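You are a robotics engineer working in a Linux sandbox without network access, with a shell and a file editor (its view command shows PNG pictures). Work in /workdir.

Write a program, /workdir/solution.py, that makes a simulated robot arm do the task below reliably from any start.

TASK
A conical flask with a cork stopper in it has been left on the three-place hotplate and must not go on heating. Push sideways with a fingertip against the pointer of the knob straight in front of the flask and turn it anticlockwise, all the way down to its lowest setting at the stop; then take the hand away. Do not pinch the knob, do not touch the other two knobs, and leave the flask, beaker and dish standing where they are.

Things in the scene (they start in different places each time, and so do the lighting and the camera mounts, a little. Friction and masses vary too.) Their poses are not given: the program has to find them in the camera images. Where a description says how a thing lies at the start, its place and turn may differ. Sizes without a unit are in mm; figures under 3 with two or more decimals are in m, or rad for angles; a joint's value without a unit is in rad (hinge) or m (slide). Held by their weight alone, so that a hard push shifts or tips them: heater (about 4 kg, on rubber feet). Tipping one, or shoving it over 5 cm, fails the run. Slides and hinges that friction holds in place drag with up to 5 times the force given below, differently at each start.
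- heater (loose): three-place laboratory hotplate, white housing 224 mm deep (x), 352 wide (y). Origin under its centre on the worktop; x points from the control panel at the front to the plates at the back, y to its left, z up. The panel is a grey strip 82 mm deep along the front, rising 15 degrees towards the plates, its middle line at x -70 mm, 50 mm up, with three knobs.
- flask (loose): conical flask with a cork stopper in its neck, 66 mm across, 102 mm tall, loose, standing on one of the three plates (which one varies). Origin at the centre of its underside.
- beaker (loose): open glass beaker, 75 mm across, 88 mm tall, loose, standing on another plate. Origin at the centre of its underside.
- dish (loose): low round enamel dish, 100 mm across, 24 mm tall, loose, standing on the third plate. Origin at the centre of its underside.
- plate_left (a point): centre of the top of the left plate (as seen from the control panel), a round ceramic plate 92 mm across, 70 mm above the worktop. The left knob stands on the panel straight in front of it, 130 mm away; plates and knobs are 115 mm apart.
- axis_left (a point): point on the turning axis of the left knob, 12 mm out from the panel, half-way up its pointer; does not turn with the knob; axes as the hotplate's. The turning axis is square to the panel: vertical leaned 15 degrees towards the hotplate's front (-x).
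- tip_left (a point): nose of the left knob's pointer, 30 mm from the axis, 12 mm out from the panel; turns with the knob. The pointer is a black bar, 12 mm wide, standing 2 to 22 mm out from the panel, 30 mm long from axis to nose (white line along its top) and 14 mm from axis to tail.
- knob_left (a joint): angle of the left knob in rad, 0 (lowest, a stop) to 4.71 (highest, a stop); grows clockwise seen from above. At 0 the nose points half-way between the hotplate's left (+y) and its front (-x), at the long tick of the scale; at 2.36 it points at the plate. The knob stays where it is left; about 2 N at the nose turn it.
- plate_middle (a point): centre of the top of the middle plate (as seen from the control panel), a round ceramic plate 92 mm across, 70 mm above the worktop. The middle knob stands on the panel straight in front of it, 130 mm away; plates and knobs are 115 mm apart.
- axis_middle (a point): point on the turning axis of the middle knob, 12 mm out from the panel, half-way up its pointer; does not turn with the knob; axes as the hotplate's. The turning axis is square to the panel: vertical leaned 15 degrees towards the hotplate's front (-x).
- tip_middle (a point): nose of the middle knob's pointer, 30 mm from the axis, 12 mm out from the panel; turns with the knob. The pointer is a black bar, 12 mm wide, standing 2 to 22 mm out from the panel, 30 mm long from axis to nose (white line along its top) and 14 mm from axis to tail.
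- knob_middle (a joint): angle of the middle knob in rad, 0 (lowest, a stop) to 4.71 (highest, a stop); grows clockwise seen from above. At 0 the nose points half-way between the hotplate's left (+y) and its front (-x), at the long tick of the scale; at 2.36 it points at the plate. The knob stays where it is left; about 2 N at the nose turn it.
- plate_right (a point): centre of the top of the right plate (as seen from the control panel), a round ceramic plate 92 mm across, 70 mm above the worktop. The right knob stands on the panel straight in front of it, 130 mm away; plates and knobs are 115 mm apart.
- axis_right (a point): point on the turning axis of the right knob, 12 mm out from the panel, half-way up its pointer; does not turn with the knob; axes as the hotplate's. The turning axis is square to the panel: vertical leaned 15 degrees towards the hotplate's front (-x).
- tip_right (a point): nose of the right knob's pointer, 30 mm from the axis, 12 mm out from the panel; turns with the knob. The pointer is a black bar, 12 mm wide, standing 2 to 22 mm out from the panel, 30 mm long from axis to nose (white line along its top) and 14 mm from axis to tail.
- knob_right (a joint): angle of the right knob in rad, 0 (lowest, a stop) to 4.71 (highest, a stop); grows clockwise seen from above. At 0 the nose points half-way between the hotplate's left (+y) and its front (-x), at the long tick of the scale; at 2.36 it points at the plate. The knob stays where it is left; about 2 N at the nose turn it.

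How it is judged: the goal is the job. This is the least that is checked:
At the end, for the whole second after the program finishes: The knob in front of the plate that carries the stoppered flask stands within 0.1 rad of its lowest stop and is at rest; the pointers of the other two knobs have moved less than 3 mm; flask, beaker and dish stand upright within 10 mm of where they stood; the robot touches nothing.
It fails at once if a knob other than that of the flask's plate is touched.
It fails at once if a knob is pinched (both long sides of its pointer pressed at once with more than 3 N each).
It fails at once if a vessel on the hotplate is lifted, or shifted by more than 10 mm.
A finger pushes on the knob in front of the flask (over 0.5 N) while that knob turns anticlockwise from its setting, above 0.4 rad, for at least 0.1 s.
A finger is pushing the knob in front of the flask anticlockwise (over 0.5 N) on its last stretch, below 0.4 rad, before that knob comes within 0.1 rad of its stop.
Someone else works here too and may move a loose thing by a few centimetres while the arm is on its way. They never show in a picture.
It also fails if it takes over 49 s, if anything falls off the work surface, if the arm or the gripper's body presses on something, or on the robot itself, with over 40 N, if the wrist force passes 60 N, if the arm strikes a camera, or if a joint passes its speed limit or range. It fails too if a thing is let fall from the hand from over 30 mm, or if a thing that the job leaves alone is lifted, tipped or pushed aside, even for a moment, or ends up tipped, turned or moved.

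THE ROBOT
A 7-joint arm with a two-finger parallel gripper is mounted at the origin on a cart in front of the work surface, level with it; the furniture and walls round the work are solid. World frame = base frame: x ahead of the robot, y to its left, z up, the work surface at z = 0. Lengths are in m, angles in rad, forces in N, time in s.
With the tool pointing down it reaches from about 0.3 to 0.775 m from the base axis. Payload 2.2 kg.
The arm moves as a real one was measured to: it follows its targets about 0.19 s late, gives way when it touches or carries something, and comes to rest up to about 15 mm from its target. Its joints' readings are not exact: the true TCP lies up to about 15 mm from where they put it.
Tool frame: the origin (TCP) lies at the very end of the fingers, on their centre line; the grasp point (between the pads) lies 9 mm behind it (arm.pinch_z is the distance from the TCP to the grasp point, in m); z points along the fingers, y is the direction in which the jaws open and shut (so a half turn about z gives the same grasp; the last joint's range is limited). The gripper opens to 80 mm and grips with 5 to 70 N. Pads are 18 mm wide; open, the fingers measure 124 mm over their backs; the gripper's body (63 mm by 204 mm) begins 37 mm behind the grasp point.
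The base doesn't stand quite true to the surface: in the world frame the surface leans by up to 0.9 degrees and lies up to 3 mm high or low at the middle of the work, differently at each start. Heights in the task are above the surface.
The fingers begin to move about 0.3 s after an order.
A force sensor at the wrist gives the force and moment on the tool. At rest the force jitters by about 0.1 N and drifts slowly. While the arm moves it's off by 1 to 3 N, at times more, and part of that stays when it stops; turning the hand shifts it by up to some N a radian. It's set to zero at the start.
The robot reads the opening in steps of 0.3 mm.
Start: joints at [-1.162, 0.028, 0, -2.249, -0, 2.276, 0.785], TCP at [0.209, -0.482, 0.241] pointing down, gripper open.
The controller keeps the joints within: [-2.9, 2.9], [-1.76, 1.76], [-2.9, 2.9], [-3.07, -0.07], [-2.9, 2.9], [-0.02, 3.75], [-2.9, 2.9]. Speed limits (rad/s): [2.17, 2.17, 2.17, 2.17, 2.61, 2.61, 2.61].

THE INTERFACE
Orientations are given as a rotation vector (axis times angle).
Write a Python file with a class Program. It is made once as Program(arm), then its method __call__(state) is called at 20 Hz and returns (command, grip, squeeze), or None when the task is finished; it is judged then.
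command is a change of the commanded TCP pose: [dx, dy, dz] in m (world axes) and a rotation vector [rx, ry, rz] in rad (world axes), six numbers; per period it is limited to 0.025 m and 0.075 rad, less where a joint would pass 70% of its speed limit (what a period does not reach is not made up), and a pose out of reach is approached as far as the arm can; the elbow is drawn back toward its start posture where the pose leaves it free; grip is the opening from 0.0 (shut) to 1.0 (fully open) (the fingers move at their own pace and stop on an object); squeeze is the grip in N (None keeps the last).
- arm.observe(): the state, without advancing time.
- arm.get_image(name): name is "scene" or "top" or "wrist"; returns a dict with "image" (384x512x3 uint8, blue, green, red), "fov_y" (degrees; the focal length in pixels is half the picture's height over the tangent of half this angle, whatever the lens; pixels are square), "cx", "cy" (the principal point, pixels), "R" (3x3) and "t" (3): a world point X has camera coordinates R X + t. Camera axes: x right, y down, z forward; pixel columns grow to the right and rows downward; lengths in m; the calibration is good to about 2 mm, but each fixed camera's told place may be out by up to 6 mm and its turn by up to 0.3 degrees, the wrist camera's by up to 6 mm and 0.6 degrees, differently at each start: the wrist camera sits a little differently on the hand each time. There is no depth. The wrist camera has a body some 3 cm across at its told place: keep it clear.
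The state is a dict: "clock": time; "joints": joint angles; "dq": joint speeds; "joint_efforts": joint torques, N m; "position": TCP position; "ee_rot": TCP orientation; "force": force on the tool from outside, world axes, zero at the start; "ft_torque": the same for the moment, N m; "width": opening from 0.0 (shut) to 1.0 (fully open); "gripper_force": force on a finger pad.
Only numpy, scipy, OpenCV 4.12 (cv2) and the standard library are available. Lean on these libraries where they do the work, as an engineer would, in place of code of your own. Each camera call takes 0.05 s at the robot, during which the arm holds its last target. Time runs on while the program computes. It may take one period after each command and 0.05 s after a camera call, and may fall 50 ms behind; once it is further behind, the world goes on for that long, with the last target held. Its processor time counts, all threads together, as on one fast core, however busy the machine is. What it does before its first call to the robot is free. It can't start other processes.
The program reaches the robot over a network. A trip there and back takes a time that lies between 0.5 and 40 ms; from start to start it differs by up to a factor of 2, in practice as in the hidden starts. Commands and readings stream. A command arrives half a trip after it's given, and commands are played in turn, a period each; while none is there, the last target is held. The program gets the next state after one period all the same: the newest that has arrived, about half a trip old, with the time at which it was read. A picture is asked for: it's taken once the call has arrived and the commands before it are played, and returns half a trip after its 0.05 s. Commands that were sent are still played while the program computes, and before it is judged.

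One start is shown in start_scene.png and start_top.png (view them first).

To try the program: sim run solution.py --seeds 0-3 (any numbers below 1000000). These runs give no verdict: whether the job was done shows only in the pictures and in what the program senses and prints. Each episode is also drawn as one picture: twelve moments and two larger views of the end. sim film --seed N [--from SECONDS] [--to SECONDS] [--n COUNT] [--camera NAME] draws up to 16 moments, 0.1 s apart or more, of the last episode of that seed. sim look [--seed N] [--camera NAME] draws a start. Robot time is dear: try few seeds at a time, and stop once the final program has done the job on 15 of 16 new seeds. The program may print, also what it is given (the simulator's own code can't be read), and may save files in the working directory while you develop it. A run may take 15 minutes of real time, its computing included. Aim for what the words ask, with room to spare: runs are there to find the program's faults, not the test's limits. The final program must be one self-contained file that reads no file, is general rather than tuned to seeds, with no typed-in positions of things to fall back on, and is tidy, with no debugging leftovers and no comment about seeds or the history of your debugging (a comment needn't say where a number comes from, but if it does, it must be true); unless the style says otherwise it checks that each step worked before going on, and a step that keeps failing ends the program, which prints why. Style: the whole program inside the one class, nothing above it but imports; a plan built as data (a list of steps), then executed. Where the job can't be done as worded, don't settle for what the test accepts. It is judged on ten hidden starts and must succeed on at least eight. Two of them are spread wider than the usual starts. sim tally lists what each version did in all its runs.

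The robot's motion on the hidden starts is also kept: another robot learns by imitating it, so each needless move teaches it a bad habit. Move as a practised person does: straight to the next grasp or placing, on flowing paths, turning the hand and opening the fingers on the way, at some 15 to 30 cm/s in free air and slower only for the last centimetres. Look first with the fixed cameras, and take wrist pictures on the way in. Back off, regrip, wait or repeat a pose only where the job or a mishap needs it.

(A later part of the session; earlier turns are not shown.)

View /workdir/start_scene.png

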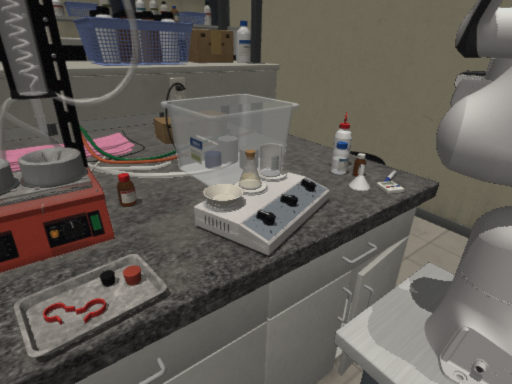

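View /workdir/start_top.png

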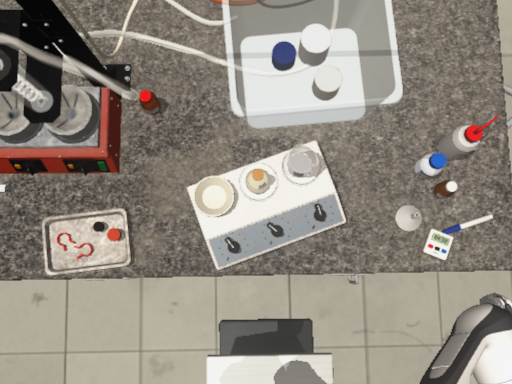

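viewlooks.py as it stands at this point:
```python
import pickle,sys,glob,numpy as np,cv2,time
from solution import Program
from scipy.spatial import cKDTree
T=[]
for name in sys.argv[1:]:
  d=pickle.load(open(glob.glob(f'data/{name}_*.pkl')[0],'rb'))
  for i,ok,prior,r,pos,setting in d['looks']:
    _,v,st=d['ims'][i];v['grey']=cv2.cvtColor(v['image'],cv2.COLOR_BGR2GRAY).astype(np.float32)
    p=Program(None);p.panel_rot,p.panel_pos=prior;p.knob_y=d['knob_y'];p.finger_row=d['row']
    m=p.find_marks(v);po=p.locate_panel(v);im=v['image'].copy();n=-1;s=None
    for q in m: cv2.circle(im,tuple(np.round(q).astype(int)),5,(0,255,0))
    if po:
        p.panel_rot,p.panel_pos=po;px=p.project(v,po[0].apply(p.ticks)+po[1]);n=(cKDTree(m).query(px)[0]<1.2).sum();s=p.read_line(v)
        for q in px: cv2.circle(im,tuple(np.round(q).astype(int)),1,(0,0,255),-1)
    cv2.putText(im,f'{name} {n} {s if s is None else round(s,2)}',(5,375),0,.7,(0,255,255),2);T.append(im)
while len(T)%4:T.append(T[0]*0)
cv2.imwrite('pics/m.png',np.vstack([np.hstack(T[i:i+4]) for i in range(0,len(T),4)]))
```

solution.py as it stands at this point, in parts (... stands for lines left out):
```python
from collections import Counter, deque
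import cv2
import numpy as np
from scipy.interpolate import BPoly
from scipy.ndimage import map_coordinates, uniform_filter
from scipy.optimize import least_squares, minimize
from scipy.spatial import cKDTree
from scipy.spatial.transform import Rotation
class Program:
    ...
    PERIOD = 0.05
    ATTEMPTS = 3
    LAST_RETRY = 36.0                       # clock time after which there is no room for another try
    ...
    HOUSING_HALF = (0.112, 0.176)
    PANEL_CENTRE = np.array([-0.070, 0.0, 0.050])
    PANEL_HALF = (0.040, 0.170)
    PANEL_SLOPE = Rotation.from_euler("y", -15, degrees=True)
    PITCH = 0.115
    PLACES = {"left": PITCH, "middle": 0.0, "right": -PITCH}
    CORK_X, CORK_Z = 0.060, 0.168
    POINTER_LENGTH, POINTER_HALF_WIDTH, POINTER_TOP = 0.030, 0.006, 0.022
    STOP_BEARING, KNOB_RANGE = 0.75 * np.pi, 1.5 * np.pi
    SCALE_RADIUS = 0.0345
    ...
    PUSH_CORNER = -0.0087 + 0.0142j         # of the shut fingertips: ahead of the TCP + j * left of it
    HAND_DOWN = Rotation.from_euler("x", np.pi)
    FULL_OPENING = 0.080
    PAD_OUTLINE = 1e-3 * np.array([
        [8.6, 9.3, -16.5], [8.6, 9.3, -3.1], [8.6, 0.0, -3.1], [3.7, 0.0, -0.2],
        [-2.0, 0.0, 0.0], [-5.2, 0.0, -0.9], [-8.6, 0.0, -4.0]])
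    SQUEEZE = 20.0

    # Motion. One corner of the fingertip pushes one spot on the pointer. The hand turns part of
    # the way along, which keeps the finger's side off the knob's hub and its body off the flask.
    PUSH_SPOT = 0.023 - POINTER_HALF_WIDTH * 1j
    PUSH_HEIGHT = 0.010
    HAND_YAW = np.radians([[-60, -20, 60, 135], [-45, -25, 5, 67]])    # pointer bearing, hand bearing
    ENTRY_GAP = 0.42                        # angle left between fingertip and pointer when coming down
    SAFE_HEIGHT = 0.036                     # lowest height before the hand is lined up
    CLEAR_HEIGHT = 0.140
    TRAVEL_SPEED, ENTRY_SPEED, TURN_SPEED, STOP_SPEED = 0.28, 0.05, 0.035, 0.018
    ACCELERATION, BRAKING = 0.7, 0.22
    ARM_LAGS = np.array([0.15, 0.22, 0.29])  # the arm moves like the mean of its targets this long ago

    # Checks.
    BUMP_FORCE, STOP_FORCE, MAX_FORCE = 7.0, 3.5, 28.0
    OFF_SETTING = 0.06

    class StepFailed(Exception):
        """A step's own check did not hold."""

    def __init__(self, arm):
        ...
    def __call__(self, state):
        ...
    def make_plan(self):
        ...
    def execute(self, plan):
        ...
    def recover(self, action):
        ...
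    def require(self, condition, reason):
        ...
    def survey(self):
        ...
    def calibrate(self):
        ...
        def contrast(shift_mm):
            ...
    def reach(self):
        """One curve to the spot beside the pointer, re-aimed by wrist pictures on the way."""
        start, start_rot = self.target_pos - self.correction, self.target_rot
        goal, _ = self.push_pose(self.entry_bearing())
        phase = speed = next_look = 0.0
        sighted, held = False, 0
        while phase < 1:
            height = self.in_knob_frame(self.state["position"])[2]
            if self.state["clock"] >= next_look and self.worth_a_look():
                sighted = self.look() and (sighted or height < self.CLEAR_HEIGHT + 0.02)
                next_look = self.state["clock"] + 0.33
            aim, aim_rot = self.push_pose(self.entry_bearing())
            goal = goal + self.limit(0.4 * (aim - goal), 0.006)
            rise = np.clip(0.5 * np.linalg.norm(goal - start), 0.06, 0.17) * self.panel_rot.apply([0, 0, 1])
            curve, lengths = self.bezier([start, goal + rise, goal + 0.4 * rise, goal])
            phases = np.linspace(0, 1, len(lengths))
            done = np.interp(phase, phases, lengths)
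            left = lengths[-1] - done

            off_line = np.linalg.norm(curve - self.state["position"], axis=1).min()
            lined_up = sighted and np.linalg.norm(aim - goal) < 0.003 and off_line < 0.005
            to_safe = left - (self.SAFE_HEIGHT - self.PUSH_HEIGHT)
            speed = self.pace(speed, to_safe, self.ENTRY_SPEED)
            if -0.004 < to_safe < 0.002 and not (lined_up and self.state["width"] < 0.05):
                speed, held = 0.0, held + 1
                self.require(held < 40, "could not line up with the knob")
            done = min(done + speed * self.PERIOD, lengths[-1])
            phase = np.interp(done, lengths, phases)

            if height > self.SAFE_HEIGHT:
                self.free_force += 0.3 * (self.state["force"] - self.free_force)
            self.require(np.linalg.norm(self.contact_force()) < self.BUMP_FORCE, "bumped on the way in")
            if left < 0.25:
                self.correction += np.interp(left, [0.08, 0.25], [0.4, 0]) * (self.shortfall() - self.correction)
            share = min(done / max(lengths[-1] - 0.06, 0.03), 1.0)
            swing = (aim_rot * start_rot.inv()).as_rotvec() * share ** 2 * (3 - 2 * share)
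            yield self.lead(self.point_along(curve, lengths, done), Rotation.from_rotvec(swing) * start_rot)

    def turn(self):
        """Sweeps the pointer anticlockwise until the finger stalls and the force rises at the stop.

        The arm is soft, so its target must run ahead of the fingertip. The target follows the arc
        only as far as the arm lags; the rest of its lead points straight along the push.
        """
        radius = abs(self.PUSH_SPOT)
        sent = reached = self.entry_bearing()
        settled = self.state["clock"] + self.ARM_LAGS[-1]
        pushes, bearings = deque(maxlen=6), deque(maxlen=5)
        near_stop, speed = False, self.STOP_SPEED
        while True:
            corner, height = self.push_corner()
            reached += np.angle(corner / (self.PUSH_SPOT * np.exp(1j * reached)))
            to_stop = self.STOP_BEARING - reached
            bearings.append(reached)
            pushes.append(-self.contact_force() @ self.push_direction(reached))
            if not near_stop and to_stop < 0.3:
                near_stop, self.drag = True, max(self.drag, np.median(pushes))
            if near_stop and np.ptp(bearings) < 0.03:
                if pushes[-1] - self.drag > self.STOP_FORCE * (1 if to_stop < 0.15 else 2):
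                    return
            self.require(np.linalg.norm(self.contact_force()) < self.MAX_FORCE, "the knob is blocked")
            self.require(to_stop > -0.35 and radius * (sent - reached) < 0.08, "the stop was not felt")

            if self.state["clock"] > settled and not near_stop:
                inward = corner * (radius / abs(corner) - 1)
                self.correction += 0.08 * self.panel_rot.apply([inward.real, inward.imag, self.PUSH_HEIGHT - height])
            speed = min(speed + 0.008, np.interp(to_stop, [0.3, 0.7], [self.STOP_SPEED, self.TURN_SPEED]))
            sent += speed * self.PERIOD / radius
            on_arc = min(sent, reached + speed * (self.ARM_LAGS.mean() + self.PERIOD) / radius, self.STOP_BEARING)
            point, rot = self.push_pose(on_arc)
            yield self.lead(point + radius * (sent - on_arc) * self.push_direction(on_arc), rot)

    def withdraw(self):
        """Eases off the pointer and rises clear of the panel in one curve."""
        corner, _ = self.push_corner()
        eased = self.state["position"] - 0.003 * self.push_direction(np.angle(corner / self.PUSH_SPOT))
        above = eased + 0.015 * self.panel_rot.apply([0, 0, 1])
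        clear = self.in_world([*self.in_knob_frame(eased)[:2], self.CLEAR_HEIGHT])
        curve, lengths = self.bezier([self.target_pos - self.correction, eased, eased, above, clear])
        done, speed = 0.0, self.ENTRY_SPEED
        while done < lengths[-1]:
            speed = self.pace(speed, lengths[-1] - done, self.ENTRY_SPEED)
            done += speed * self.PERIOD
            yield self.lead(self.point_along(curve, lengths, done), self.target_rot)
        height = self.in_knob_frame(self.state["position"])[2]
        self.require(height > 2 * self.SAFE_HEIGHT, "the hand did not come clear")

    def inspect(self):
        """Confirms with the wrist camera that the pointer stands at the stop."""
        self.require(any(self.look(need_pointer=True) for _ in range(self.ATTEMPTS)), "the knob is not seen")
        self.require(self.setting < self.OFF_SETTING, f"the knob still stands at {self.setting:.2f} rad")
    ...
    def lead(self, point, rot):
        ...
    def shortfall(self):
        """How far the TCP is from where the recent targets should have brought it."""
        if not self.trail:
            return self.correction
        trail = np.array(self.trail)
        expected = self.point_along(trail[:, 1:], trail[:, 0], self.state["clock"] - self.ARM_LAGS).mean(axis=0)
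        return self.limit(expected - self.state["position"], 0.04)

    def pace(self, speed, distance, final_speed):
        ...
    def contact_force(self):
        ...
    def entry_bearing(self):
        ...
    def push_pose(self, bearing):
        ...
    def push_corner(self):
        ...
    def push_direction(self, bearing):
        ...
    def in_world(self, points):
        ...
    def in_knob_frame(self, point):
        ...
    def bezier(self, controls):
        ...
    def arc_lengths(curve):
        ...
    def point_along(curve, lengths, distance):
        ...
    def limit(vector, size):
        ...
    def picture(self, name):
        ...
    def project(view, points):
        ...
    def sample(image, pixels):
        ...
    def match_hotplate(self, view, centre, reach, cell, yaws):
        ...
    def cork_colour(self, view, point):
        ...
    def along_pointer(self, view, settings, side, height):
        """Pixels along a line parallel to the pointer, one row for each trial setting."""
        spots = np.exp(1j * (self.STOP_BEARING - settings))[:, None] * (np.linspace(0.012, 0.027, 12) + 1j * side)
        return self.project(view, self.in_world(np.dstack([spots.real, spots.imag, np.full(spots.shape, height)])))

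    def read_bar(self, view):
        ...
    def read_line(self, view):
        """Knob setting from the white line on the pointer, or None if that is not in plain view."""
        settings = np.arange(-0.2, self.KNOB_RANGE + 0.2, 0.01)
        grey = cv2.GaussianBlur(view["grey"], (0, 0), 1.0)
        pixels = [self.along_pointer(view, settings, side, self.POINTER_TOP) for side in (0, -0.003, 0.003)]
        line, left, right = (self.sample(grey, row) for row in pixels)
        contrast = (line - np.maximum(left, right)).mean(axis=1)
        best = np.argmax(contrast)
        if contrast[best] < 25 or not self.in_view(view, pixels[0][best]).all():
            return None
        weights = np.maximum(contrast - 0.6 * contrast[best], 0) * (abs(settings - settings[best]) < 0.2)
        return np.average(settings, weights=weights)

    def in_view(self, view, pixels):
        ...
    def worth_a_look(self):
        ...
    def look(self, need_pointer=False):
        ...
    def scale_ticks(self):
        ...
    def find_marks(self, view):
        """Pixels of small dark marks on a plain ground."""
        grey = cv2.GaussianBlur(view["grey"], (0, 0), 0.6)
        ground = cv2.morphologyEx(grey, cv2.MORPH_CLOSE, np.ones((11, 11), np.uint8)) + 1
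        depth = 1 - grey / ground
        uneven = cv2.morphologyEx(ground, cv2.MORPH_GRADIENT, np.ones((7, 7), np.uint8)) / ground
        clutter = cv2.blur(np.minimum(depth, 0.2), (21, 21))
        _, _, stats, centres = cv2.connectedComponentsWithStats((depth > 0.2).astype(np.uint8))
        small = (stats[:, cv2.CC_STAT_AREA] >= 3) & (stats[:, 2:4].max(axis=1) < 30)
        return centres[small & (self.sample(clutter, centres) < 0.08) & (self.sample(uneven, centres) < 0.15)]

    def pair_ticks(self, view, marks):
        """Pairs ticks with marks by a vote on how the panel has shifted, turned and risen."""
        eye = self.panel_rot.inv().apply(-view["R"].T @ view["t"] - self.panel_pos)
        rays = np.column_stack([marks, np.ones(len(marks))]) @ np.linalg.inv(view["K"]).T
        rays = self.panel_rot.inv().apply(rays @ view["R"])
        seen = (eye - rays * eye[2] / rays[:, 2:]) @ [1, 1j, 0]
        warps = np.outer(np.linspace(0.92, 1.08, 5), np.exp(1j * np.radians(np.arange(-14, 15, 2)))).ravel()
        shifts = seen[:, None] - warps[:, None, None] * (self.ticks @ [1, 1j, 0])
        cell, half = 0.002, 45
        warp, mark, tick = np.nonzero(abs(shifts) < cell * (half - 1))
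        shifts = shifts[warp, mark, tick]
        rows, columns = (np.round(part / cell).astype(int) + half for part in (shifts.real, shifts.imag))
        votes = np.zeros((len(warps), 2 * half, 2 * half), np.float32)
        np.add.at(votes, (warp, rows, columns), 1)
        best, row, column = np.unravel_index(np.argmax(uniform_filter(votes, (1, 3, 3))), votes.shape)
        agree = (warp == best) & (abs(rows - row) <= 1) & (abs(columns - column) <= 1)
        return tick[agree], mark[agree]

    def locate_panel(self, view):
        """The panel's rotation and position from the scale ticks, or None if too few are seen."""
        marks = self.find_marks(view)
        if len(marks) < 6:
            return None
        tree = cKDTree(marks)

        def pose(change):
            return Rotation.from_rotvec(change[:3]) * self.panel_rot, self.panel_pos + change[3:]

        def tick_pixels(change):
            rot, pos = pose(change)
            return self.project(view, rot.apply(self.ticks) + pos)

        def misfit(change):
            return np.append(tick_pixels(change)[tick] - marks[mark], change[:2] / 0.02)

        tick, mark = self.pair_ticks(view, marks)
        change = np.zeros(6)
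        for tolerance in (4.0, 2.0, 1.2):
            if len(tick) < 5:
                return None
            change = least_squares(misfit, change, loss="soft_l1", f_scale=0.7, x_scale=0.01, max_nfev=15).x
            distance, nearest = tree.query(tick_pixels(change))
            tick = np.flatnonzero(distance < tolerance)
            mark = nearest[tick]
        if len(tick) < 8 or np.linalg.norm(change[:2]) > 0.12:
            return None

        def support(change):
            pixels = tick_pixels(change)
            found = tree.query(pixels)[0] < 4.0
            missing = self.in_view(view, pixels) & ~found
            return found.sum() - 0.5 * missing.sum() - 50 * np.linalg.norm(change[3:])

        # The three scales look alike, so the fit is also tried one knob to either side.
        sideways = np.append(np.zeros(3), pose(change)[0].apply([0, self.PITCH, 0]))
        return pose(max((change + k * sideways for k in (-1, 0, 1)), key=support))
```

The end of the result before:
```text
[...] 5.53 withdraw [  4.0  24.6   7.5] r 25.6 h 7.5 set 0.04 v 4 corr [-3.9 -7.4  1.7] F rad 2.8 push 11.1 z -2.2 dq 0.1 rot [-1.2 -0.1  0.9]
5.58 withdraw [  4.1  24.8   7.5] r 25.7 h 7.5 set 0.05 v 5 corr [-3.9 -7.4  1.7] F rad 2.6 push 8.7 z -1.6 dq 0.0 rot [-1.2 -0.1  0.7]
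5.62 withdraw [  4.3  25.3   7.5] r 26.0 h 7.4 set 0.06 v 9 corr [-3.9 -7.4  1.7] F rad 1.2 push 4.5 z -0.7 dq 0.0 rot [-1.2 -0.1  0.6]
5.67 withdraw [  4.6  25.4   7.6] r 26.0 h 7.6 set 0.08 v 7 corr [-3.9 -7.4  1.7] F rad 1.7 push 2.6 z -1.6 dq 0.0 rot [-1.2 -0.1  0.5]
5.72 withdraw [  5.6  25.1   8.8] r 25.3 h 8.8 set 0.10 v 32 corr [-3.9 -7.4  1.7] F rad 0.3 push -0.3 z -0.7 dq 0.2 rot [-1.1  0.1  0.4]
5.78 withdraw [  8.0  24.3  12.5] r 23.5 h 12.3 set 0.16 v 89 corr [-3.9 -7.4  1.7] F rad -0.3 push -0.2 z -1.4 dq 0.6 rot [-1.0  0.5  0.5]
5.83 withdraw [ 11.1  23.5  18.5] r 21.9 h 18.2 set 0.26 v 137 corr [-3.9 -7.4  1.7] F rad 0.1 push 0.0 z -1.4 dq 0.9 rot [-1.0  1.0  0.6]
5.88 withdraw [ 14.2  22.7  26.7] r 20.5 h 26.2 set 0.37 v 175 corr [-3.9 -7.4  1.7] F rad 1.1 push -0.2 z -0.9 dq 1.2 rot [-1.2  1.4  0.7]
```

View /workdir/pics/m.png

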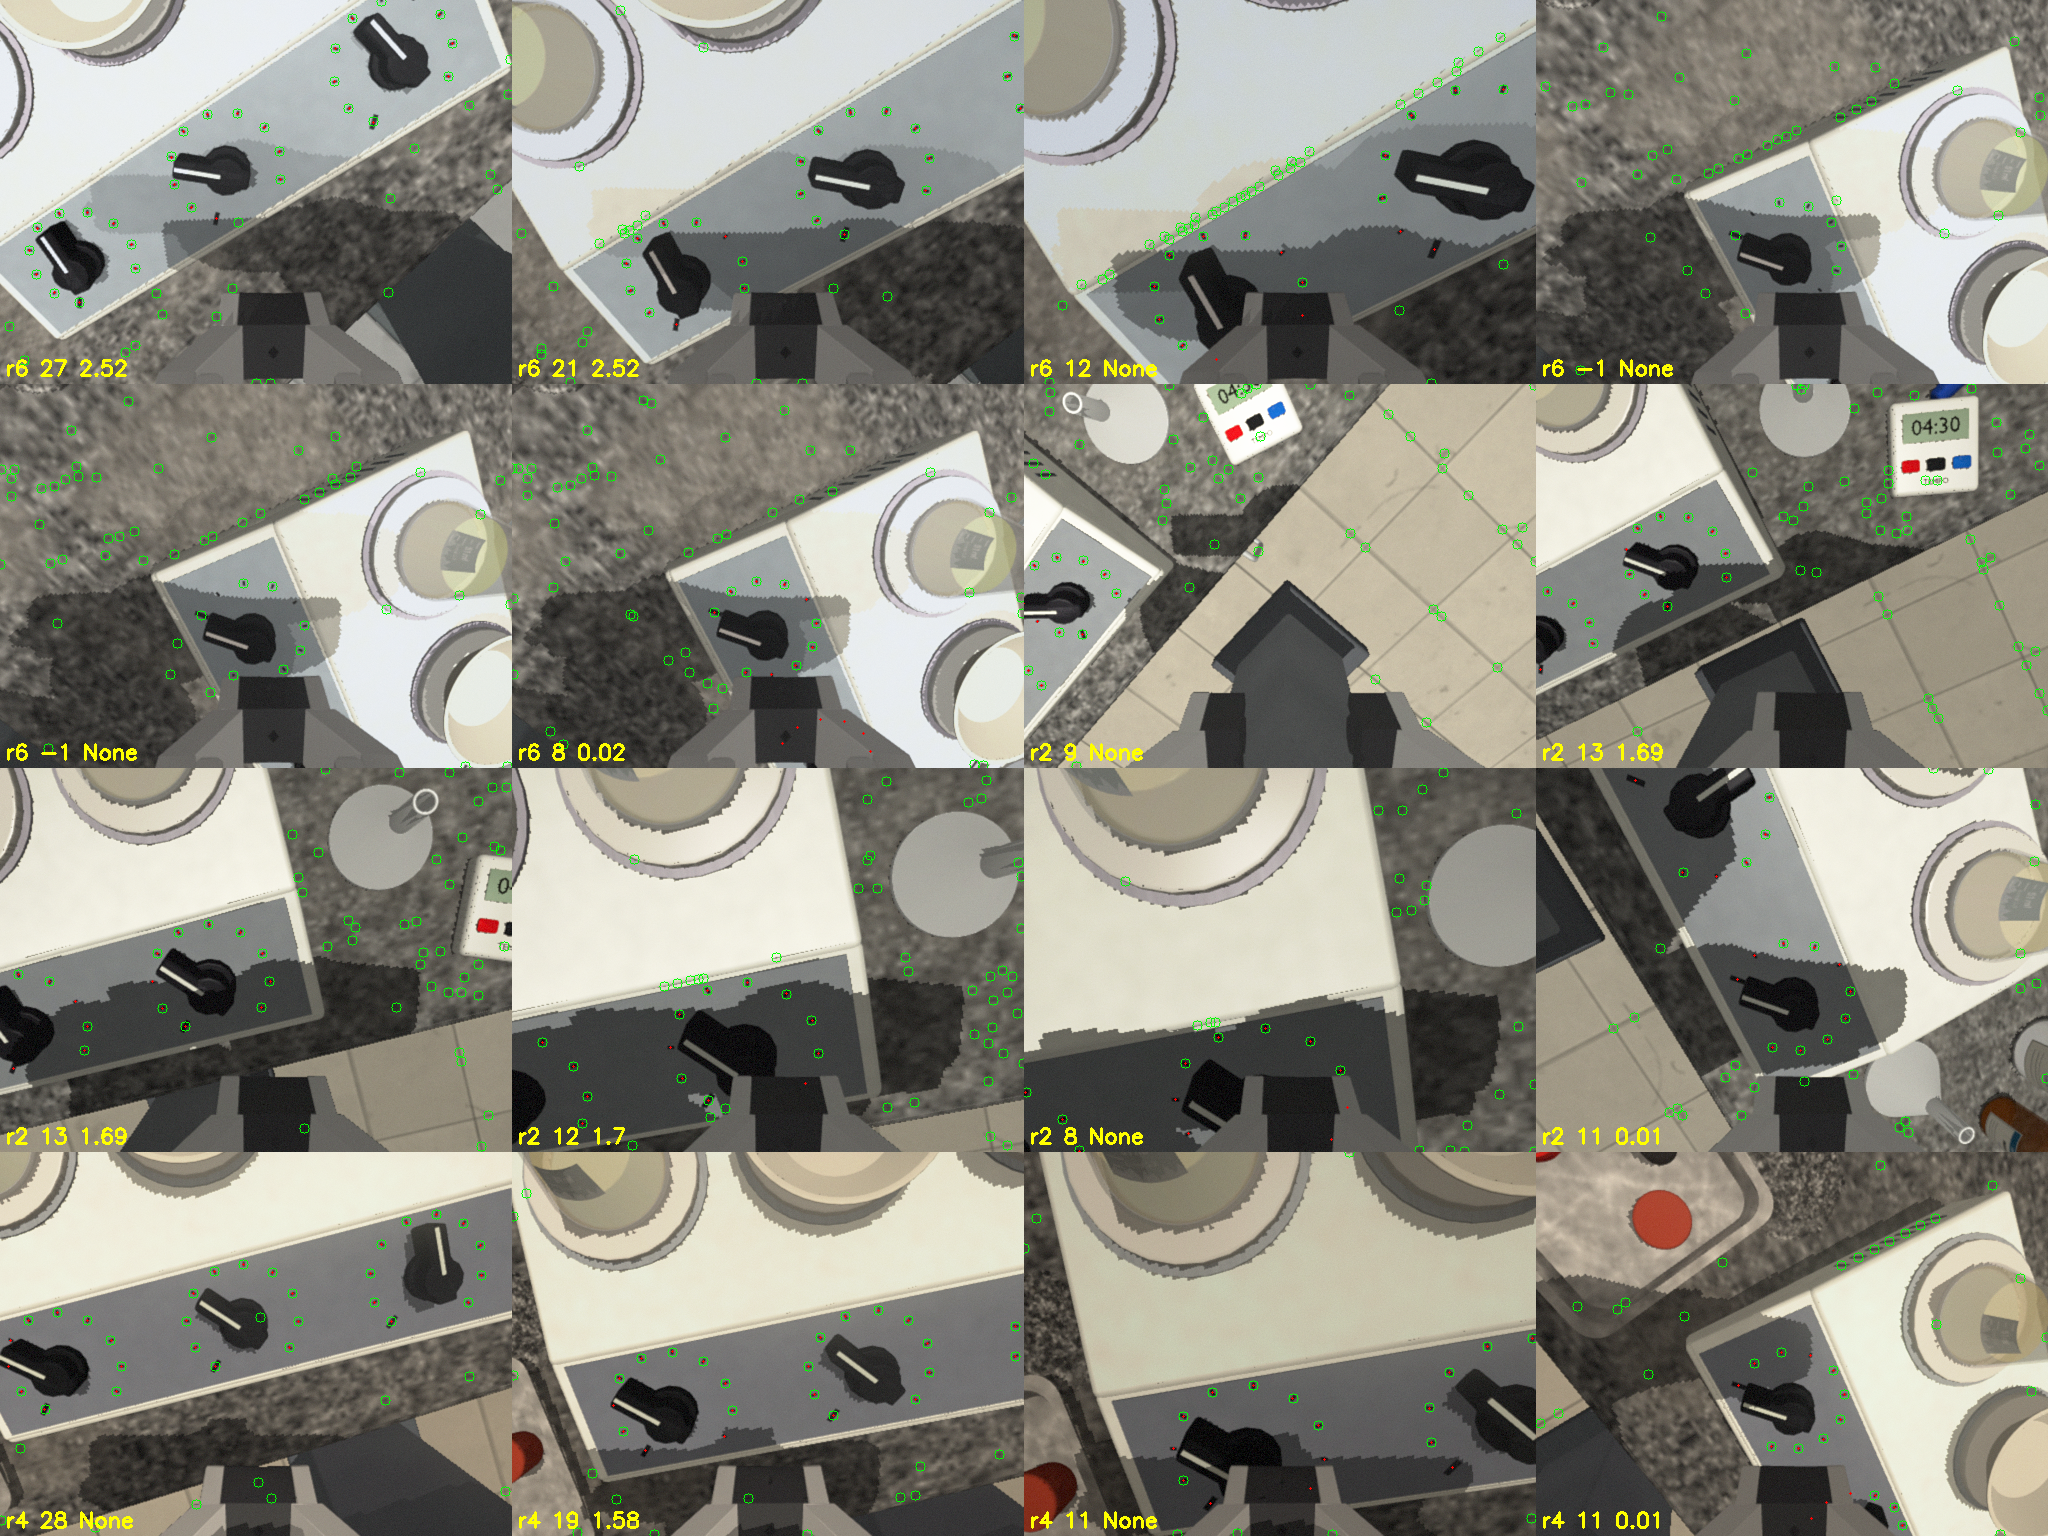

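```bash
cd /workdir; cat > t12.py <<'E'
import pickle,glob,numpy as np,sys
np.set_printoptions(suppress=True,linewidth=220,precision=2,sign=' ',floatmode='fixed')
for n in sys.argv[1:]:
  d=pickle.load(open(glob.glob(f'data/{n}_*')[0],'rb'))
  for l in d['log'][::3]:
    st=l['st']
    if l['step']=='reach':print('%.2f'%st['clock'],st['position'],st['joints'],st['dq'],(l['err']*1000).round())
E
python3 t12.py r4 r2
```

```text
0.15 [ 0.21 -0.48  0.24] [-1.16  0.03  0.00 -2.25 -0.00  2.28  0.79] [-0.00 -0.00  0.00 -0.00  0.00  0.00  0.00] [ 0.00  0.00  0.00]
0.30 [ 0.21 -0.48  0.24] [-1.16  0.03  0.00 -2.25  0.00  2.28  0.79] [-0.00 -0.00  0.00  0.00 -0.00  0.00  0.00] [ 0.00  0.00  0.00]
0.45 [ 0.21 -0.48  0.24] [-1.16  0.03  0.00 -2.25 -0.00  2.28  0.79] [ 0.03 -0.02  0.04 -0.06  0.00  0.00  0.00] [ 0.00  0.00  0.00]
0.60 [ 0.22 -0.47  0.24] [-1.15  0.01  0.01 -2.28 -0.00  2.28  0.80] [ 0.12 -0.20  0.12 -0.30  0.00 -0.00  0.16] [ 0.00  0.00  0.00]
0.75 [ 0.23 -0.44  0.24] [-1.13 -0.04  0.04 -2.34  0.00  2.28  0.83] [ 0.22 -0.43  0.20 -0.53  0.01  0.08  0.25] [ 0.00  0.00  0.00]
0.90 [ 0.25 -0.40  0.24] [-1.09 -0.11  0.07 -2.43  0.01  2.30  0.86] [ 0.28 -0.54  0.22 -0.61  0.12  0.12  0.19] [ 0.00  0.00  0.00]
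1.05 [ 0.26 -0.36  0.24] [-1.04 -0.19  0.10 -2.52  0.03  2.32  0.89] [ 0.33 -0.55  0.21 -0.60  0.18  0.13  0.12] [ 0.00  0.00  0.00]
1.20 [ 0.28 -0.31  0.23] [-0.99 -0.27  0.13 -2.60  0.06  2.34  0.90] [ 0.39 -0.51  0.20 -0.54  0.22  0.13  0.08] [ 0.00  0.00  0.00]
1.35 [ 0.29 -0.27  0.23] [-0.92 -0.34  0.16 -2.68  0.10  2.35  0.91] [ 0.47 -0.46  0.20 -0.47  0.24  0.13  0.08] [ 0.00  0.00  0.00]
1.50 [ 0.30 -0.23  0.23] [-0.85 -0.41  0.19 -2.74  0.14  2.37  0.92] [ 0.53 -0.40  0.21 -0.40  0.25  0.14  0.10] [ 0.00  0.00  0.00]
1.65 [ 0.31 -0.19  0.23] [-0.76 -0.46  0.23 -2.80  0.18  2.40  0.94] [ 0.57 -0.32  0.25 -0.32  0.27  0.16  0.13] [ 0.00  0.00  0.00]
1.80 [ 0.33 -0.15  0.23] [-0.68 -0.50  0.27 -2.84  0.22  2.42  0.96] [ 0.58 -0.22  0.29 -0.23  0.27  0.20  0.15] [ 0.00  0.00  0.00]
1.95 [ 0.34 -0.11  0.22] [-0.59 -0.53  0.32 -2.87  0.26  2.46  0.99] [ 0.56 -0.09  0.34 -0.15  0.26  0.24  0.18] [ 0.00  0.00  0.00]
2.10 [ 0.35 -0.07  0.22] [-0.51 -0.53  0.37 -2.88  0.29  2.50  1.02] [ 0.50  0.00  0.39 -0.06  0.21  0.28  0.21] [ 0.00  0.00  0.00]
2.25 [ 0.36 -0.03  0.22] [-0.44 -0.53  0.43 -2.89  0.32  2.54  1.05] [ 0.42  0.08  0.43  0.00  0.12  0.33  0.26] [ 0.00  0.00  0.00]
2.40 [ 0.37  0.01  0.21] [-0.39 -0.50  0.50 -2.88  0.32  2.60  1.10] [ 0.30  0.24  0.47  0.06 -0.00  0.39  0.33] [ 0.00  0.00  0.00]
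2.55 [ 0.38  0.04  0.21] [-0.36 -0.45  0.57 -2.86  0.32  2.65  1.15] [ 0.13  0.40  0.52  0.21 -0.07  0.38  0.37] [ 0.00  0.00 -0.00]
2.70 [ 0.40  0.08  0.20] [-0.35 -0.38  0.65 -2.82  0.27  2.71  1.23] [-0.00  0.54  0.53  0.32 -0.59  0.36  0.71] [ 2.00  2.00 -2.00]
2.85 [ 0.41  0.12  0.19] [-0.37 -0.29  0.75 -2.77  0.14  2.76  1.37] [-0.39  0.68  0.74  0.41 -1.27  0.29  1.21] [ 5.00  3.00 -4.00]
3.08 [ 0.43  0.17  0.17] [-0.50 -0.12  0.91 -2.66 -0.23  2.79  1.69] [-0.42  0.76  0.37  0.43 -1.49  0.00  1.25] [11.00  8.00 -6.00]
3.23 [ 0.44  0.18  0.17] [-0.54 -0.02  0.93 -2.61 -0.40  2.79  1.81] [-0.08  0.62 -0.04  0.39 -1.32  0.00  0.86] [14.00 15.00 -8.00]
3.47 [ 0.47  0.21  0.16] [-0.44  0.15  0.83 -2.49 -0.69  2.76  2.03] [ 0.80  0.75 -0.70  0.57 -0.90 -0.16  0.77] [ 14.00  20.00 -15.00]
3.62 [ 0.48  0.22  0.14] [-0.34  0.24  0.74 -2.42 -0.78  2.75  2.11] [ 0.50  0.53 -0.45  0.33 -0.50 -0.04  0.27] [ 14.00  21.00 -18.00]
3.77 [ 0.48  0.23  0.12] [-0.26  0.32  0.66 -2.37 -0.85  2.75  2.15] [ 0.59  0.44 -0.56  0.29 -0.36 -0.00  0.28] [ 14.00  20.00 -16.00]
4.00 [ 0.49  0.24  0.10] [-0.15  0.39  0.56 -2.32 -0.89  2.75  2.19] [ 0.27  0.19 -0.26  0.16 -0.04  0.00  0.03] [ 15.00  20.00 -12.00]
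4.15 [ 0.49  0.24  0.09] [-0.11  0.41  0.52 -2.30 -0.90  2.75  2.19] [ 0.24  0.06 -0.25  0.10  0.00  0.00  0.00] [14.00 20.00 -9.00]
4.30 [ 0.50  0.24  0.09] [-0.08  0.41  0.48 -2.29 -0.90  2.75  2.19] [ 0.26  0.03 -0.28  0.06 -0.00  0.05 -0.00] [13.00 21.00 -9.00]
4.45 [ 0.50  0.24  0.09] [-0.03  0.42  0.44 -2.28 -0.90  2.76  2.19] [ 0.29  0.05 -0.30  0.04 -0.00  0.10  0.01] [13.00 21.00 -9.00]
0.13 [ 0.21 -0.48  0.24] [-1.16  0.03  0.00 -2.25  0.00  2.28  0.79] [-0.00  0.00 -0.00 -0.00  0.00 -0.00 -0.00] [ 0.00  0.00  0.00]
0.28 [ 0.21 -0.48  0.24] [-1.16  0.03  0.00 -2.25  0.00  2.28  0.79] [ 0.00 -0.00 -0.00  0.00 -0.00  0.00  0.00] [ 0.00  0.00  0.00]
0.43 [ 0.21 -0.48  0.24] [-1.16  0.03  0.00 -2.25  0.00  2.28  0.79] [ 0.05 -0.00  0.06 -0.02 -0.00  0.00  0.01] [ 0.00  0.00  0.00]
0.58 [ 0.23 -0.47  0.24] [-1.14  0.02  0.02 -2.26  0.00  2.28  0.79] [ 0.16 -0.07  0.17 -0.15  0.00  0.03  0.05] [ 0.00  0.00  0.00]
0.73 [ 0.25 -0.45  0.23] [-1.11  0.00  0.05 -2.30  0.01  2.30  0.79] [ 0.29 -0.17  0.25 -0.33  0.10  0.30 -0.03] [ 0.00  0.00  0.00]
0.88 [ 0.29 -0.42  0.23] [-1.06 -0.02  0.09 -2.35  0.03  2.36  0.75] [ 0.36 -0.20  0.22 -0.40  0.25  0.43 -0.47] [ 0.00  0.00  0.00]
1.11 [ 0.33 -0.37  0.22] [-0.98 -0.06  0.13 -2.44  0.11  2.47  0.60] [ 0.36 -0.08  0.13 -0.34  0.33  0.46 -0.71] [-2.00  0.00  1.00]
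1.26 [ 0.35 -0.35  0.21] [-0.94 -0.06  0.14 -2.48  0.15  2.53  0.50] [ 0.24 -0.01  0.04 -0.24  0.36  0.45 -0.87] [-5.00  0.00  2.00]
1.49 [ 0.37 -0.31  0.20] [-0.87 -0.06  0.16 -2.54  0.25  2.64  0.29] [ 0.34  0.13  0.10 -0.21  0.45  0.52 -0.81] [-5.00  0.00  1.00]
1.64 [ 0.39 -0.29  0.18] [-0.83 -0.03  0.17 -2.56  0.29  2.70  0.21] [ 0.19  0.18  0.05 -0.05  0.26  0.33 -0.37] [-3.00 -1.00 -2.00]
1.79 [ 0.40 -0.28  0.17] [-0.80  0.01  0.18 -2.56  0.34  2.76  0.15] [ 0.17  0.35  0.09  0.00  0.26  0.46 -0.39] [-1.00 -2.00 -4.00]
2.02 [ 0.42 -0.27  0.14] [-0.77  0.11  0.20 -2.55  0.37  2.85  0.10] [ 0.10  0.41  0.05  0.12  0.07  0.26 -0.10] [ 4.00 -4.00 -6.00]
2.17 [ 0.43 -0.27  0.13] [-0.76  0.16  0.21 -2.52  0.38  2.89  0.09] [ 0.07  0.38  0.02  0.20  0.00  0.21 -0.00] [ 6.00 -4.00 -4.00]
2.39 [ 0.44 -0.27  0.11] [-0.74  0.24  0.21 -2.48  0.38  2.93  0.09] [ 0.05  0.31  0.01  0.15  0.00  0.15  0.00] [ 7.00 -3.00 -5.00]
2.54 [ 0.45 -0.27  0.10] [-0.73  0.28  0.21 -2.46  0.38  2.95  0.09] [ 0.03  0.18  0.00  0.09  0.00  0.11 -0.00] [ 6.00 -2.00 -4.00]
2.77 [ 0.45 -0.27  0.09] [-0.73  0.31  0.21 -2.45  0.38  2.97  0.09] [ 0.00  0.12  0.02  0.05  0.00  0.09 -0.00] [ 6.00 -2.00 -3.00]
2.92 [ 0.45 -0.27  0.08] [-0.73  0.33  0.22 -2.44  0.38  2.98  0.09] [ 0.00  0.09  0.03  0.03  0.00  0.11 -0.00] [ 5.00 -1.00 -3.00]
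3.08 [ 0.46 -0.26  0.08] [-0.73  0.34  0.22 -2.44  0.38  3.00  0.09] [ 0.00  0.12  0.04  0.03  0.00  0.11  0.00] [ 4.00 -2.00 -3.00]
```

```bash
cd /workdir; python3 - <<'E'
s=open('solution.py').read()
def between(a,b,new):
    global s
    i=s.index(a); j=s.index(b,i); s=s[:i]+new+s[j:]
def rep(a,b):
    global s
    assert a in s,a
    s=s.replace(a,b)
rep("PUSH_SPOT = 0.023 -","PUSH_SPOT = 0.021 -")
rep("[-45, -25, 5, 67]","[-45, -25, 5, 70]")
rep("ENTRY_GAP = 0.42 ","ENTRY_GAP = 0.40 ")
rep("BUMP_FORCE, STOP_FORCE, MAX_FORCE = 7.0, 3.5, 28.0","TOUCH_FORCE, BUMP_FORCE, STOP_FORCE, MAX_FORCE = 1.5, 7.0, 3.0, 28.0")
rep('self.state["position"], 0.04)','self.state["position"], 0.08)')
rep('''                sighted = self.look() and (sighted or height < self.CLEAR_HEIGHT + 0.02)
''','''                sighted |= self.look() and height < self.CLEAR_HEIGHT
''')
rep('''            speed = self.pace(speed, to_safe, self.ENTRY_SPEED)
''','''            self.require(to_safe > -0.004 or np.linalg.norm(aim - goal) < 0.005, "the hotplate has moved")
            speed = self.pace(speed, to_safe, self.ENTRY_SPEED)
''')
between('    def turn(self):','    def withdraw(self):','''    def turn(self):
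        """Sweeps the pointer anticlockwise until the finger stalls and the force rises at the stop.

        The arm is soft, so its target must run ahead of the fingertip. The target follows the arc
        only as far as the arm lags; the rest of its lead points straight along the push.
        """
        radius = abs(self.PUSH_SPOT)
        sent = reached = self.entry_bearing()
        settled = self.state["clock"] + self.ARM_LAGS[-1]
        pushes, bearings = deque(maxlen=6), deque(maxlen=5)
        touching = near_stop = False
        speed, trim = self.STOP_SPEED, np.zeros(2)
        while True:
            corner, height = self.push_corner()
            reached += np.angle(corner / (self.PUSH_SPOT * np.exp(1j * reached)))
            to_stop = self.STOP_BEARING - reached
            bearings.append(reached)
            pushes.append(-self.contact_force() @ self.push_direction(reached))
            touching |= pushes[-1] > self.TOUCH_FORCE
            if touching:
                self.setting = max(min(self.setting, to_stop), 0.0)
            if not near_stop and to_stop < 0.3:
                near_stop, self.drag = True, max(self.drag, np.median(pushes))
            if near_stop and np.ptp(bearings) < 0.03:
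                if pushes[-1] - self.drag > self.STOP_FORCE * (1 if to_stop < 0.15 else 2):
                    return
            self.require(np.linalg.norm(self.contact_force()) < self.MAX_FORCE, "the knob is blocked")
            self.require(to_stop > -0.35 and radius * (sent - reached) < 0.08, "the stop was not felt")

            # Radius and height are trimmed by feedback. Once friction holds the finger on the
            # pointer, small errors are left alone: working them off would only add force.
            error = np.array([radius - abs(corner), self.PUSH_HEIGHT - height])
            if touching:
                error -= np.clip(error, -self.SLACK, self.SLACK)
            if self.state["clock"] < settled:
                error[1] = 0.0
            trim += 0.12 * error
            outward, upward = trim + 0.5 * error

            wanted = np.interp(to_stop, [0.3, 0.7], [self.STOP_SPEED, self.TURN_SPEED])
            speed = min(speed + (0.008 if touching else 0.0008), wanted)
            sent += speed * self.PERIOD / radius
            on_arc = min(sent, reached + speed * (self.ARM_LAGS.mean() + self.PERIOD) / radius, self.STOP_BEARING)
            point, rot = self.push_pose(on_arc)
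            offset = (outward + 1j * radius * (sent - on_arc)) * np.exp(1j * on_arc)
            yield self.lead(point + self.panel_rot.apply([offset.real, offset.imag, upward]), rot)

''')
rep("    PUSH_HEIGHT = 0.010\n","    PUSH_HEIGHT = 0.010\n    SLACK = np.array([0.003, 0.002])        # tolerated while pushing: radius, height\n")
rep('''        clear = self.in_world([*self.in_knob_frame(eased)[:2], self.CLEAR_HEIGHT])
''','''        clear = self.in_world([-0.02, 0.01, self.CLEAR_HEIGHT])
''')
rep('''        grey = cv2.GaussianBlur(view["grey"], (0, 0), 1.0)
''','''        grey = np.log(cv2.GaussianBlur(view["grey"], (0, 0), 1.0) + 10)
''')
rep("contrast[best] < 25","contrast[best] < 0.3")
rep("np.linspace(0.012, 0.027, 12)","np.linspace(0.010, 0.026, 12)")
rep('''        """Pixels of small dark marks on a plain ground."""''','''        """Pixels of small dark marks, and for each whether it lies on plain ground."""''')
rep('''        return centres[small & (self.sample(clutter, centres) < 0.08) & (self.sample(uneven, centres) < 0.15)]''',
'''        marks = centres[small & (self.sample(clutter, centres) < 0.1)]
        return marks, (self.sample(clutter, marks) < 0.08) & (self.sample(uneven, marks) < 0.15)''')
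between('    def locate_panel(self','        def support(change)','''    def locate_panel(self, view):
        """The panel's rotation and position from the scale ticks, or None if too few are seen."""
        marks, plain = self.find_marks(view)
        if plain.sum() < 4:
            return None
        tree = cKDTree(marks)

        def pose(change):
            return Rotation.from_rotvec(change[:3]) * self.panel_rot, self.panel_pos + change[3:]

        def tick_pixels(change):
            rot, pos = pose(change)
            return self.project(view, rot.apply(self.ticks) + pos)

        def misfit(change, ticks, pixels):
            return np.append(tick_pixels(change)[ticks] - pixels, change[:2] / 0.02)

        ticks, pixels = self.pair_ticks(view, marks[plain])
        change = np.zeros(6)
        for tolerance in (3.0, 1.5, 1.0):
            if len(ticks) < 4:
                return None
            change = least_squares(misfit, change, args=(ticks, pixels), loss="soft_l1", f_scale=0.4,
                                   x_scale=0.01, max_nfev=15).x
            distance, nearest = tree.query(tick_pixels(change))
            ticks = np.flatnonzero(distance < tolerance)
            pixels = marks[nearest[ticks]]
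        as_expected = np.linalg.norm(change[3:]) < 0.01 and np.linalg.norm(change[:3]) < 0.05
        if len(ticks) < (6 if as_expected else 9) or np.linalg.norm(change[:2]) > 0.12:
            return None

''')
rep("return tick[agree], mark[agree]","return tick[agree], marks[mark[agree]]")
rep('''        votes = np.zeros((len(warps), 2 * half, 2 * half), np.float32)
        np.add.at(votes, (warp, rows, columns), 1)
        best, row, column = np.unravel_index(np.argmax(uniform_filter(votes, (1, 3, 3))), votes.shape)
''','''        votes = np.zeros((len(warps), 2 * half, 2 * half), np.float32)
        np.add.at(votes, (warp, rows, columns), 1 - 2 * abs(shifts) - 0.5 * abs(warps[warp] - 1))
        best, row, column = np.unravel_index(np.argmax(uniform_filter(votes, (1, 3, 3))), votes.shape)
''')
open('solution.py','w').write(s)
E
sed -i 's/m=p.find_marks(v);/m=p.find_marks(v)[0];/' viewlooks.py
cat > stress.py <<'E'
# offline: disturb the prior of every stored wrist picture and see whether the same pose is found
import pickle,sys,glob,numpy as np,cv2,time
from solution import Program
from scipy.spatial.transform import Rotation as Rot
rng=np.random.default_rng(0);tot=np.zeros(3,int);tm=[]
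for f in sorted(glob.glob('data/r*.pkl')):
  d=pickle.load(open(f,'rb'))
  for j,(i,ok,prior,r,pos,setting) in enumerate(d['looks']):
    _,v,st=d['ims'][i];v['grey']=cv2.cvtColor(v['image'],cv2.COLOR_BGR2GRAY).astype(np.float32)
    p=Program(None);p.knob_y=d['knob_y'];p.finger_row=d['row'];p.panel_rot,p.panel_pos=prior
    t=time.process_time();po=p.locate_panel(v)
    if po is None: print(f,j,'no fix; was',ok);continue
    p.panel_rot,p.panel_pos=po;k0=p.in_world([0,0,0]);s=p.read_line(v);tm.append(time.process_time()-t);h=p.in_knob_frame(st['position'])[2]
    dev=np.linalg.norm(k0-pos-r.apply([0,p.knob_y,0]))*1e3
    res=[]
    for n in range(int(sys.argv[1])):
        a=rng.uniform(0,6.28);p.panel_rot=Rot.from_euler('z',rng.uniform(-.15,.15))*po[0];p.panel_pos=po[1]+rng.uniform(.02,.06)*np.array([np.cos(a),np.sin(a),0])+[0,0,rng.uniform(-.008,.008)]
        q=p.locate_panel(v)
        res.append(1 if q is None else 0 if np.linalg.norm(q[1]+q[0].apply([0,p.knob_y,0])-k0)<.004 else 2)
    c=np.bincount(res,minlength=3);tot+=c
    if c[1:].any() or dev>1.5 or (s is not None and abs(s-setting)>.02): print(f,j,'h %.0f'%(h*1e3),'good/none/wrong',c,'dev %.1f'%dev,s,round(setting,2))
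print(tot,max(tm),np.mean(tm))
E
python3 stress.py 12
```

```text
data/r0_825.pkl 1 h 93 good/none/wrong [11  1  0] dev 0.0 2.1909757951610653 2.19
data/r0_825.pkl 2 h 46 good/none/wrong [8 4 0] dev 0.1 None 2.19
data/r0_825.pkl 3 h 140 good/none/wrong [11  1  0] dev 0.0 0.0031119376532817056 0.0
data/r1_364.pkl 1 h 94 good/none/wrong [11  1  0] dev 0.0 2.196314668374466 2.19
data/r1_364.pkl 2 h 49 good/none/wrong [9 3 0] dev 0.0 None 2.19
data/r1_364.pkl 3 h 121 good/none/wrong [10  2  0] dev 0.1 0.01511922884660475 0.01
data/r2_423.pkl 0 h 196 good/none/wrong [10  2  0] dev 0.0 None 1.65
data/r2_423.pkl 1 h 157 good/none/wrong [11  1  0] dev 0.0 1.6922600469653328 1.69
data/r2_423.pkl 2 h 107 good/none/wrong [10  2  0] dev 0.1 1.6876831859107526 1.69
data/r2_423.pkl 3 h 57 good/none/wrong [7 4 1] dev 0.0 1.698465096438181 1.7
data/r2_423.pkl 4 h 31 good/none/wrong [8 4 0] dev 0.1 None 1.7
data/r2_423.pkl 5 h 118 good/none/wrong [8 4 0] dev 0.1 0.009547428594039791 0.01
data/r3_112.pkl 0 h 174 good/none/wrong [10  2  0] dev 0.0 None 1.75
data/r3_112.pkl 2 h 89 good/none/wrong [10  2  0] dev 0.0 1.7032933889195234 1.7
data/r3_112.pkl 3 h 46 good/none/wrong [11  1  0] dev 0.0 None 1.7
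data/r3_112.pkl 4 h 128 good/none/wrong [11  1  0] dev 0.1 0.016205904594766014 0.02
data/r4_436.pkl 1 h 100 good/none/wrong [11  1  0] dev 0.0 1.582277543585972 1.58
data/r4_436.pkl 2 h 48 good/none/wrong [7 5 0] dev 0.0 None 1.58
data/r5_288.pkl 1 h 125 good/none/wrong [10  2  0] dev 0.0 1.8202228861045704 1.82
data/r5_288.pkl 3 h 41 good/none/wrong [7 5 0] dev 0.0 None 1.82
data/r6_307.pkl 1 h 87 good/none/wrong [9 3 0] dev 0.0 2.522245717305278 2.52
data/r6_307.pkl 2 h 45 good/none/wrong [7 5 0] dev 0.0 None 2.52
data/r6_307.pkl 3 h 120 good/none/wrong [ 0 12  0] dev 4.3 0.021312018835457882 2.52
data/r6_307.pkl 4 h 125 good/none/wrong [10  2  0] dev 4.3 0.01944748942380987 2.52
data/r6_307.pkl 5 h 128 good/none/wrong [7 5 0] dev 0.0 0.024961879758711187 0.02
[332  75   1] 0.02603650099999999 0.018730922911764543
```

```bash
cd /workdir; cp solution.py keep.py; for v in "0.86, 1.14, 9" "0.84, 1.16, 11"; do sed "s/np.linspace(0.92, 1.08, 5)/np.linspace($v)/" keep.py > solution.py; python3 stress.py 12 | tail -1; done;  sed "s/np.linspace(0.92, 1.08, 5)/np.linspace(0.86, 1.14, 9)/; s/ - 2 \* abs(shifts) - 0.5 \* abs/ - abs(shifts) - 0.2 * abs/" keep.py > solution.py; python3 stress.py 12
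```

```text
[331  76   1] 0.03581999999999996 0.02505881470588244
[331  76   1] 0.035071601000000285 0.02778377323529419
data/r0_825.pkl 1 h 93 good/none/wrong [11  1  0] dev 0.0 2.1909757951610653 2.19
data/r0_825.pkl 2 h 46 good/none/wrong [8 4 0] dev 0.1 None 2.19
data/r0_825.pkl 3 h 140 good/none/wrong [11  1  0] dev 0.0 0.0031119376532817056 0.0
data/r1_364.pkl 1 h 94 good/none/wrong [10  2  0] dev 0.0 2.196314668374466 2.19
data/r1_364.pkl 2 h 49 good/none/wrong [9 3 0] dev 0.0 None 2.19
data/r1_364.pkl 3 h 121 good/none/wrong [10  2  0] dev 0.1 0.01511922884660475 0.01
data/r2_423.pkl 0 h 196 good/none/wrong [10  2  0] dev 0.0 None 1.65
data/r2_423.pkl 1 h 157 good/none/wrong [11  1  0] dev 0.0 1.6922600469653328 1.69
data/r2_423.pkl 2 h 107 good/none/wrong [10  2  0] dev 0.1 1.6876831859107526 1.69
data/r2_423.pkl 3 h 57 good/none/wrong [7 4 1] dev 0.0 1.698465096438181 1.7
data/r2_423.pkl 4 h 31 good/none/wrong [8 4 0] dev 0.1 None 1.7
data/r2_423.pkl 5 h 118 good/none/wrong [8 4 0] dev 0.1 0.009547428594039791 0.01
data/r3_112.pkl 0 h 174 good/none/wrong [10  2  0] dev 0.0 None 1.75
data/r3_112.pkl 2 h 89 good/none/wrong [9 3 0] dev 0.0 1.7032933889195234 1.7
data/r3_112.pkl 3 h 46 good/none/wrong [10  2  0] dev 0.0 None 1.7
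data/r3_112.pkl 4 h 128 good/none/wrong [11  1  0] dev 0.1 0.016205904594766014 0.02
data/r4_436.pkl 1 h 100 good/none/wrong [11  1  0] dev 0.0 1.582277543585972 1.58
data/r4_436.pkl 2 h 48 good/none/wrong [7 5 0] dev 0.0 None 1.58
data/r5_288.pkl 1 h 125 good/none/wrong [11  1  0] dev 0.0 1.8202228861045704 1.82
data/r5_288.pkl 3 h 41 good/none/wrong [8 4 0] dev 0.0 None 1.82
data/r6_307.pkl 1 h 87 good/none/wrong [10  2  0] dev 0.0 2.522245717305278 2.52
data/r6_307.pkl 2 h 45 good/none/wrong [7 5 0] dev 0.0 None 2.52
data/r6_307.pkl 3 h 120 good/none/wrong [ 0 12  0] dev 4.3 0.021312018835457882 2.52
data/r6_307.pkl 4 h 125 good/none/wrong [9 3 0] dev 4.3 0.01944748942380987 2.52
data/r6_307.pkl 5 h 128 good/none/wrong [7 5 0] dev 0.0 0.024961879758711187 0.02
[331  76   1] 0.028837062000000024 0.022511551617647042
```

```bash
cd /workdir; python3 - <<'E'
s=open('solution.py').read()
s=s.replace("for tolerance in (3.0, 1.5, 1.0):","for inlier, tolerance in ((20.0, 4.0), (0.5, 2.0), (0.4, 1.0)):").replace('loss="soft_l1", f_scale=0.4,','loss="soft_l1", f_scale=inlier,').replace("0.86, 1.14, 9","0.88, 1.12, 7")
open('solution.py','w').write(s)
E
python3 stress.py 12
```

```text
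data/r2_423.pkl 1 h 157 good/none/wrong [9 3 0] dev 0.0 1.6922600454757 1.69
data/r2_423.pkl 3 h 57 good/none/wrong [11  0  1] dev 0.0 1.698465096438181 1.7
data/r6_307.pkl 3 h 120 good/none/wrong [ 0 12  0] dev 4.3 0.021312018835457882 2.52
data/r6_307.pkl 4 h 125 good/none/wrong [12  0  0] dev 4.3 0.01944748942380987 2.52
[392  15   1] 0.023301539000000093 0.018568041058823596
```

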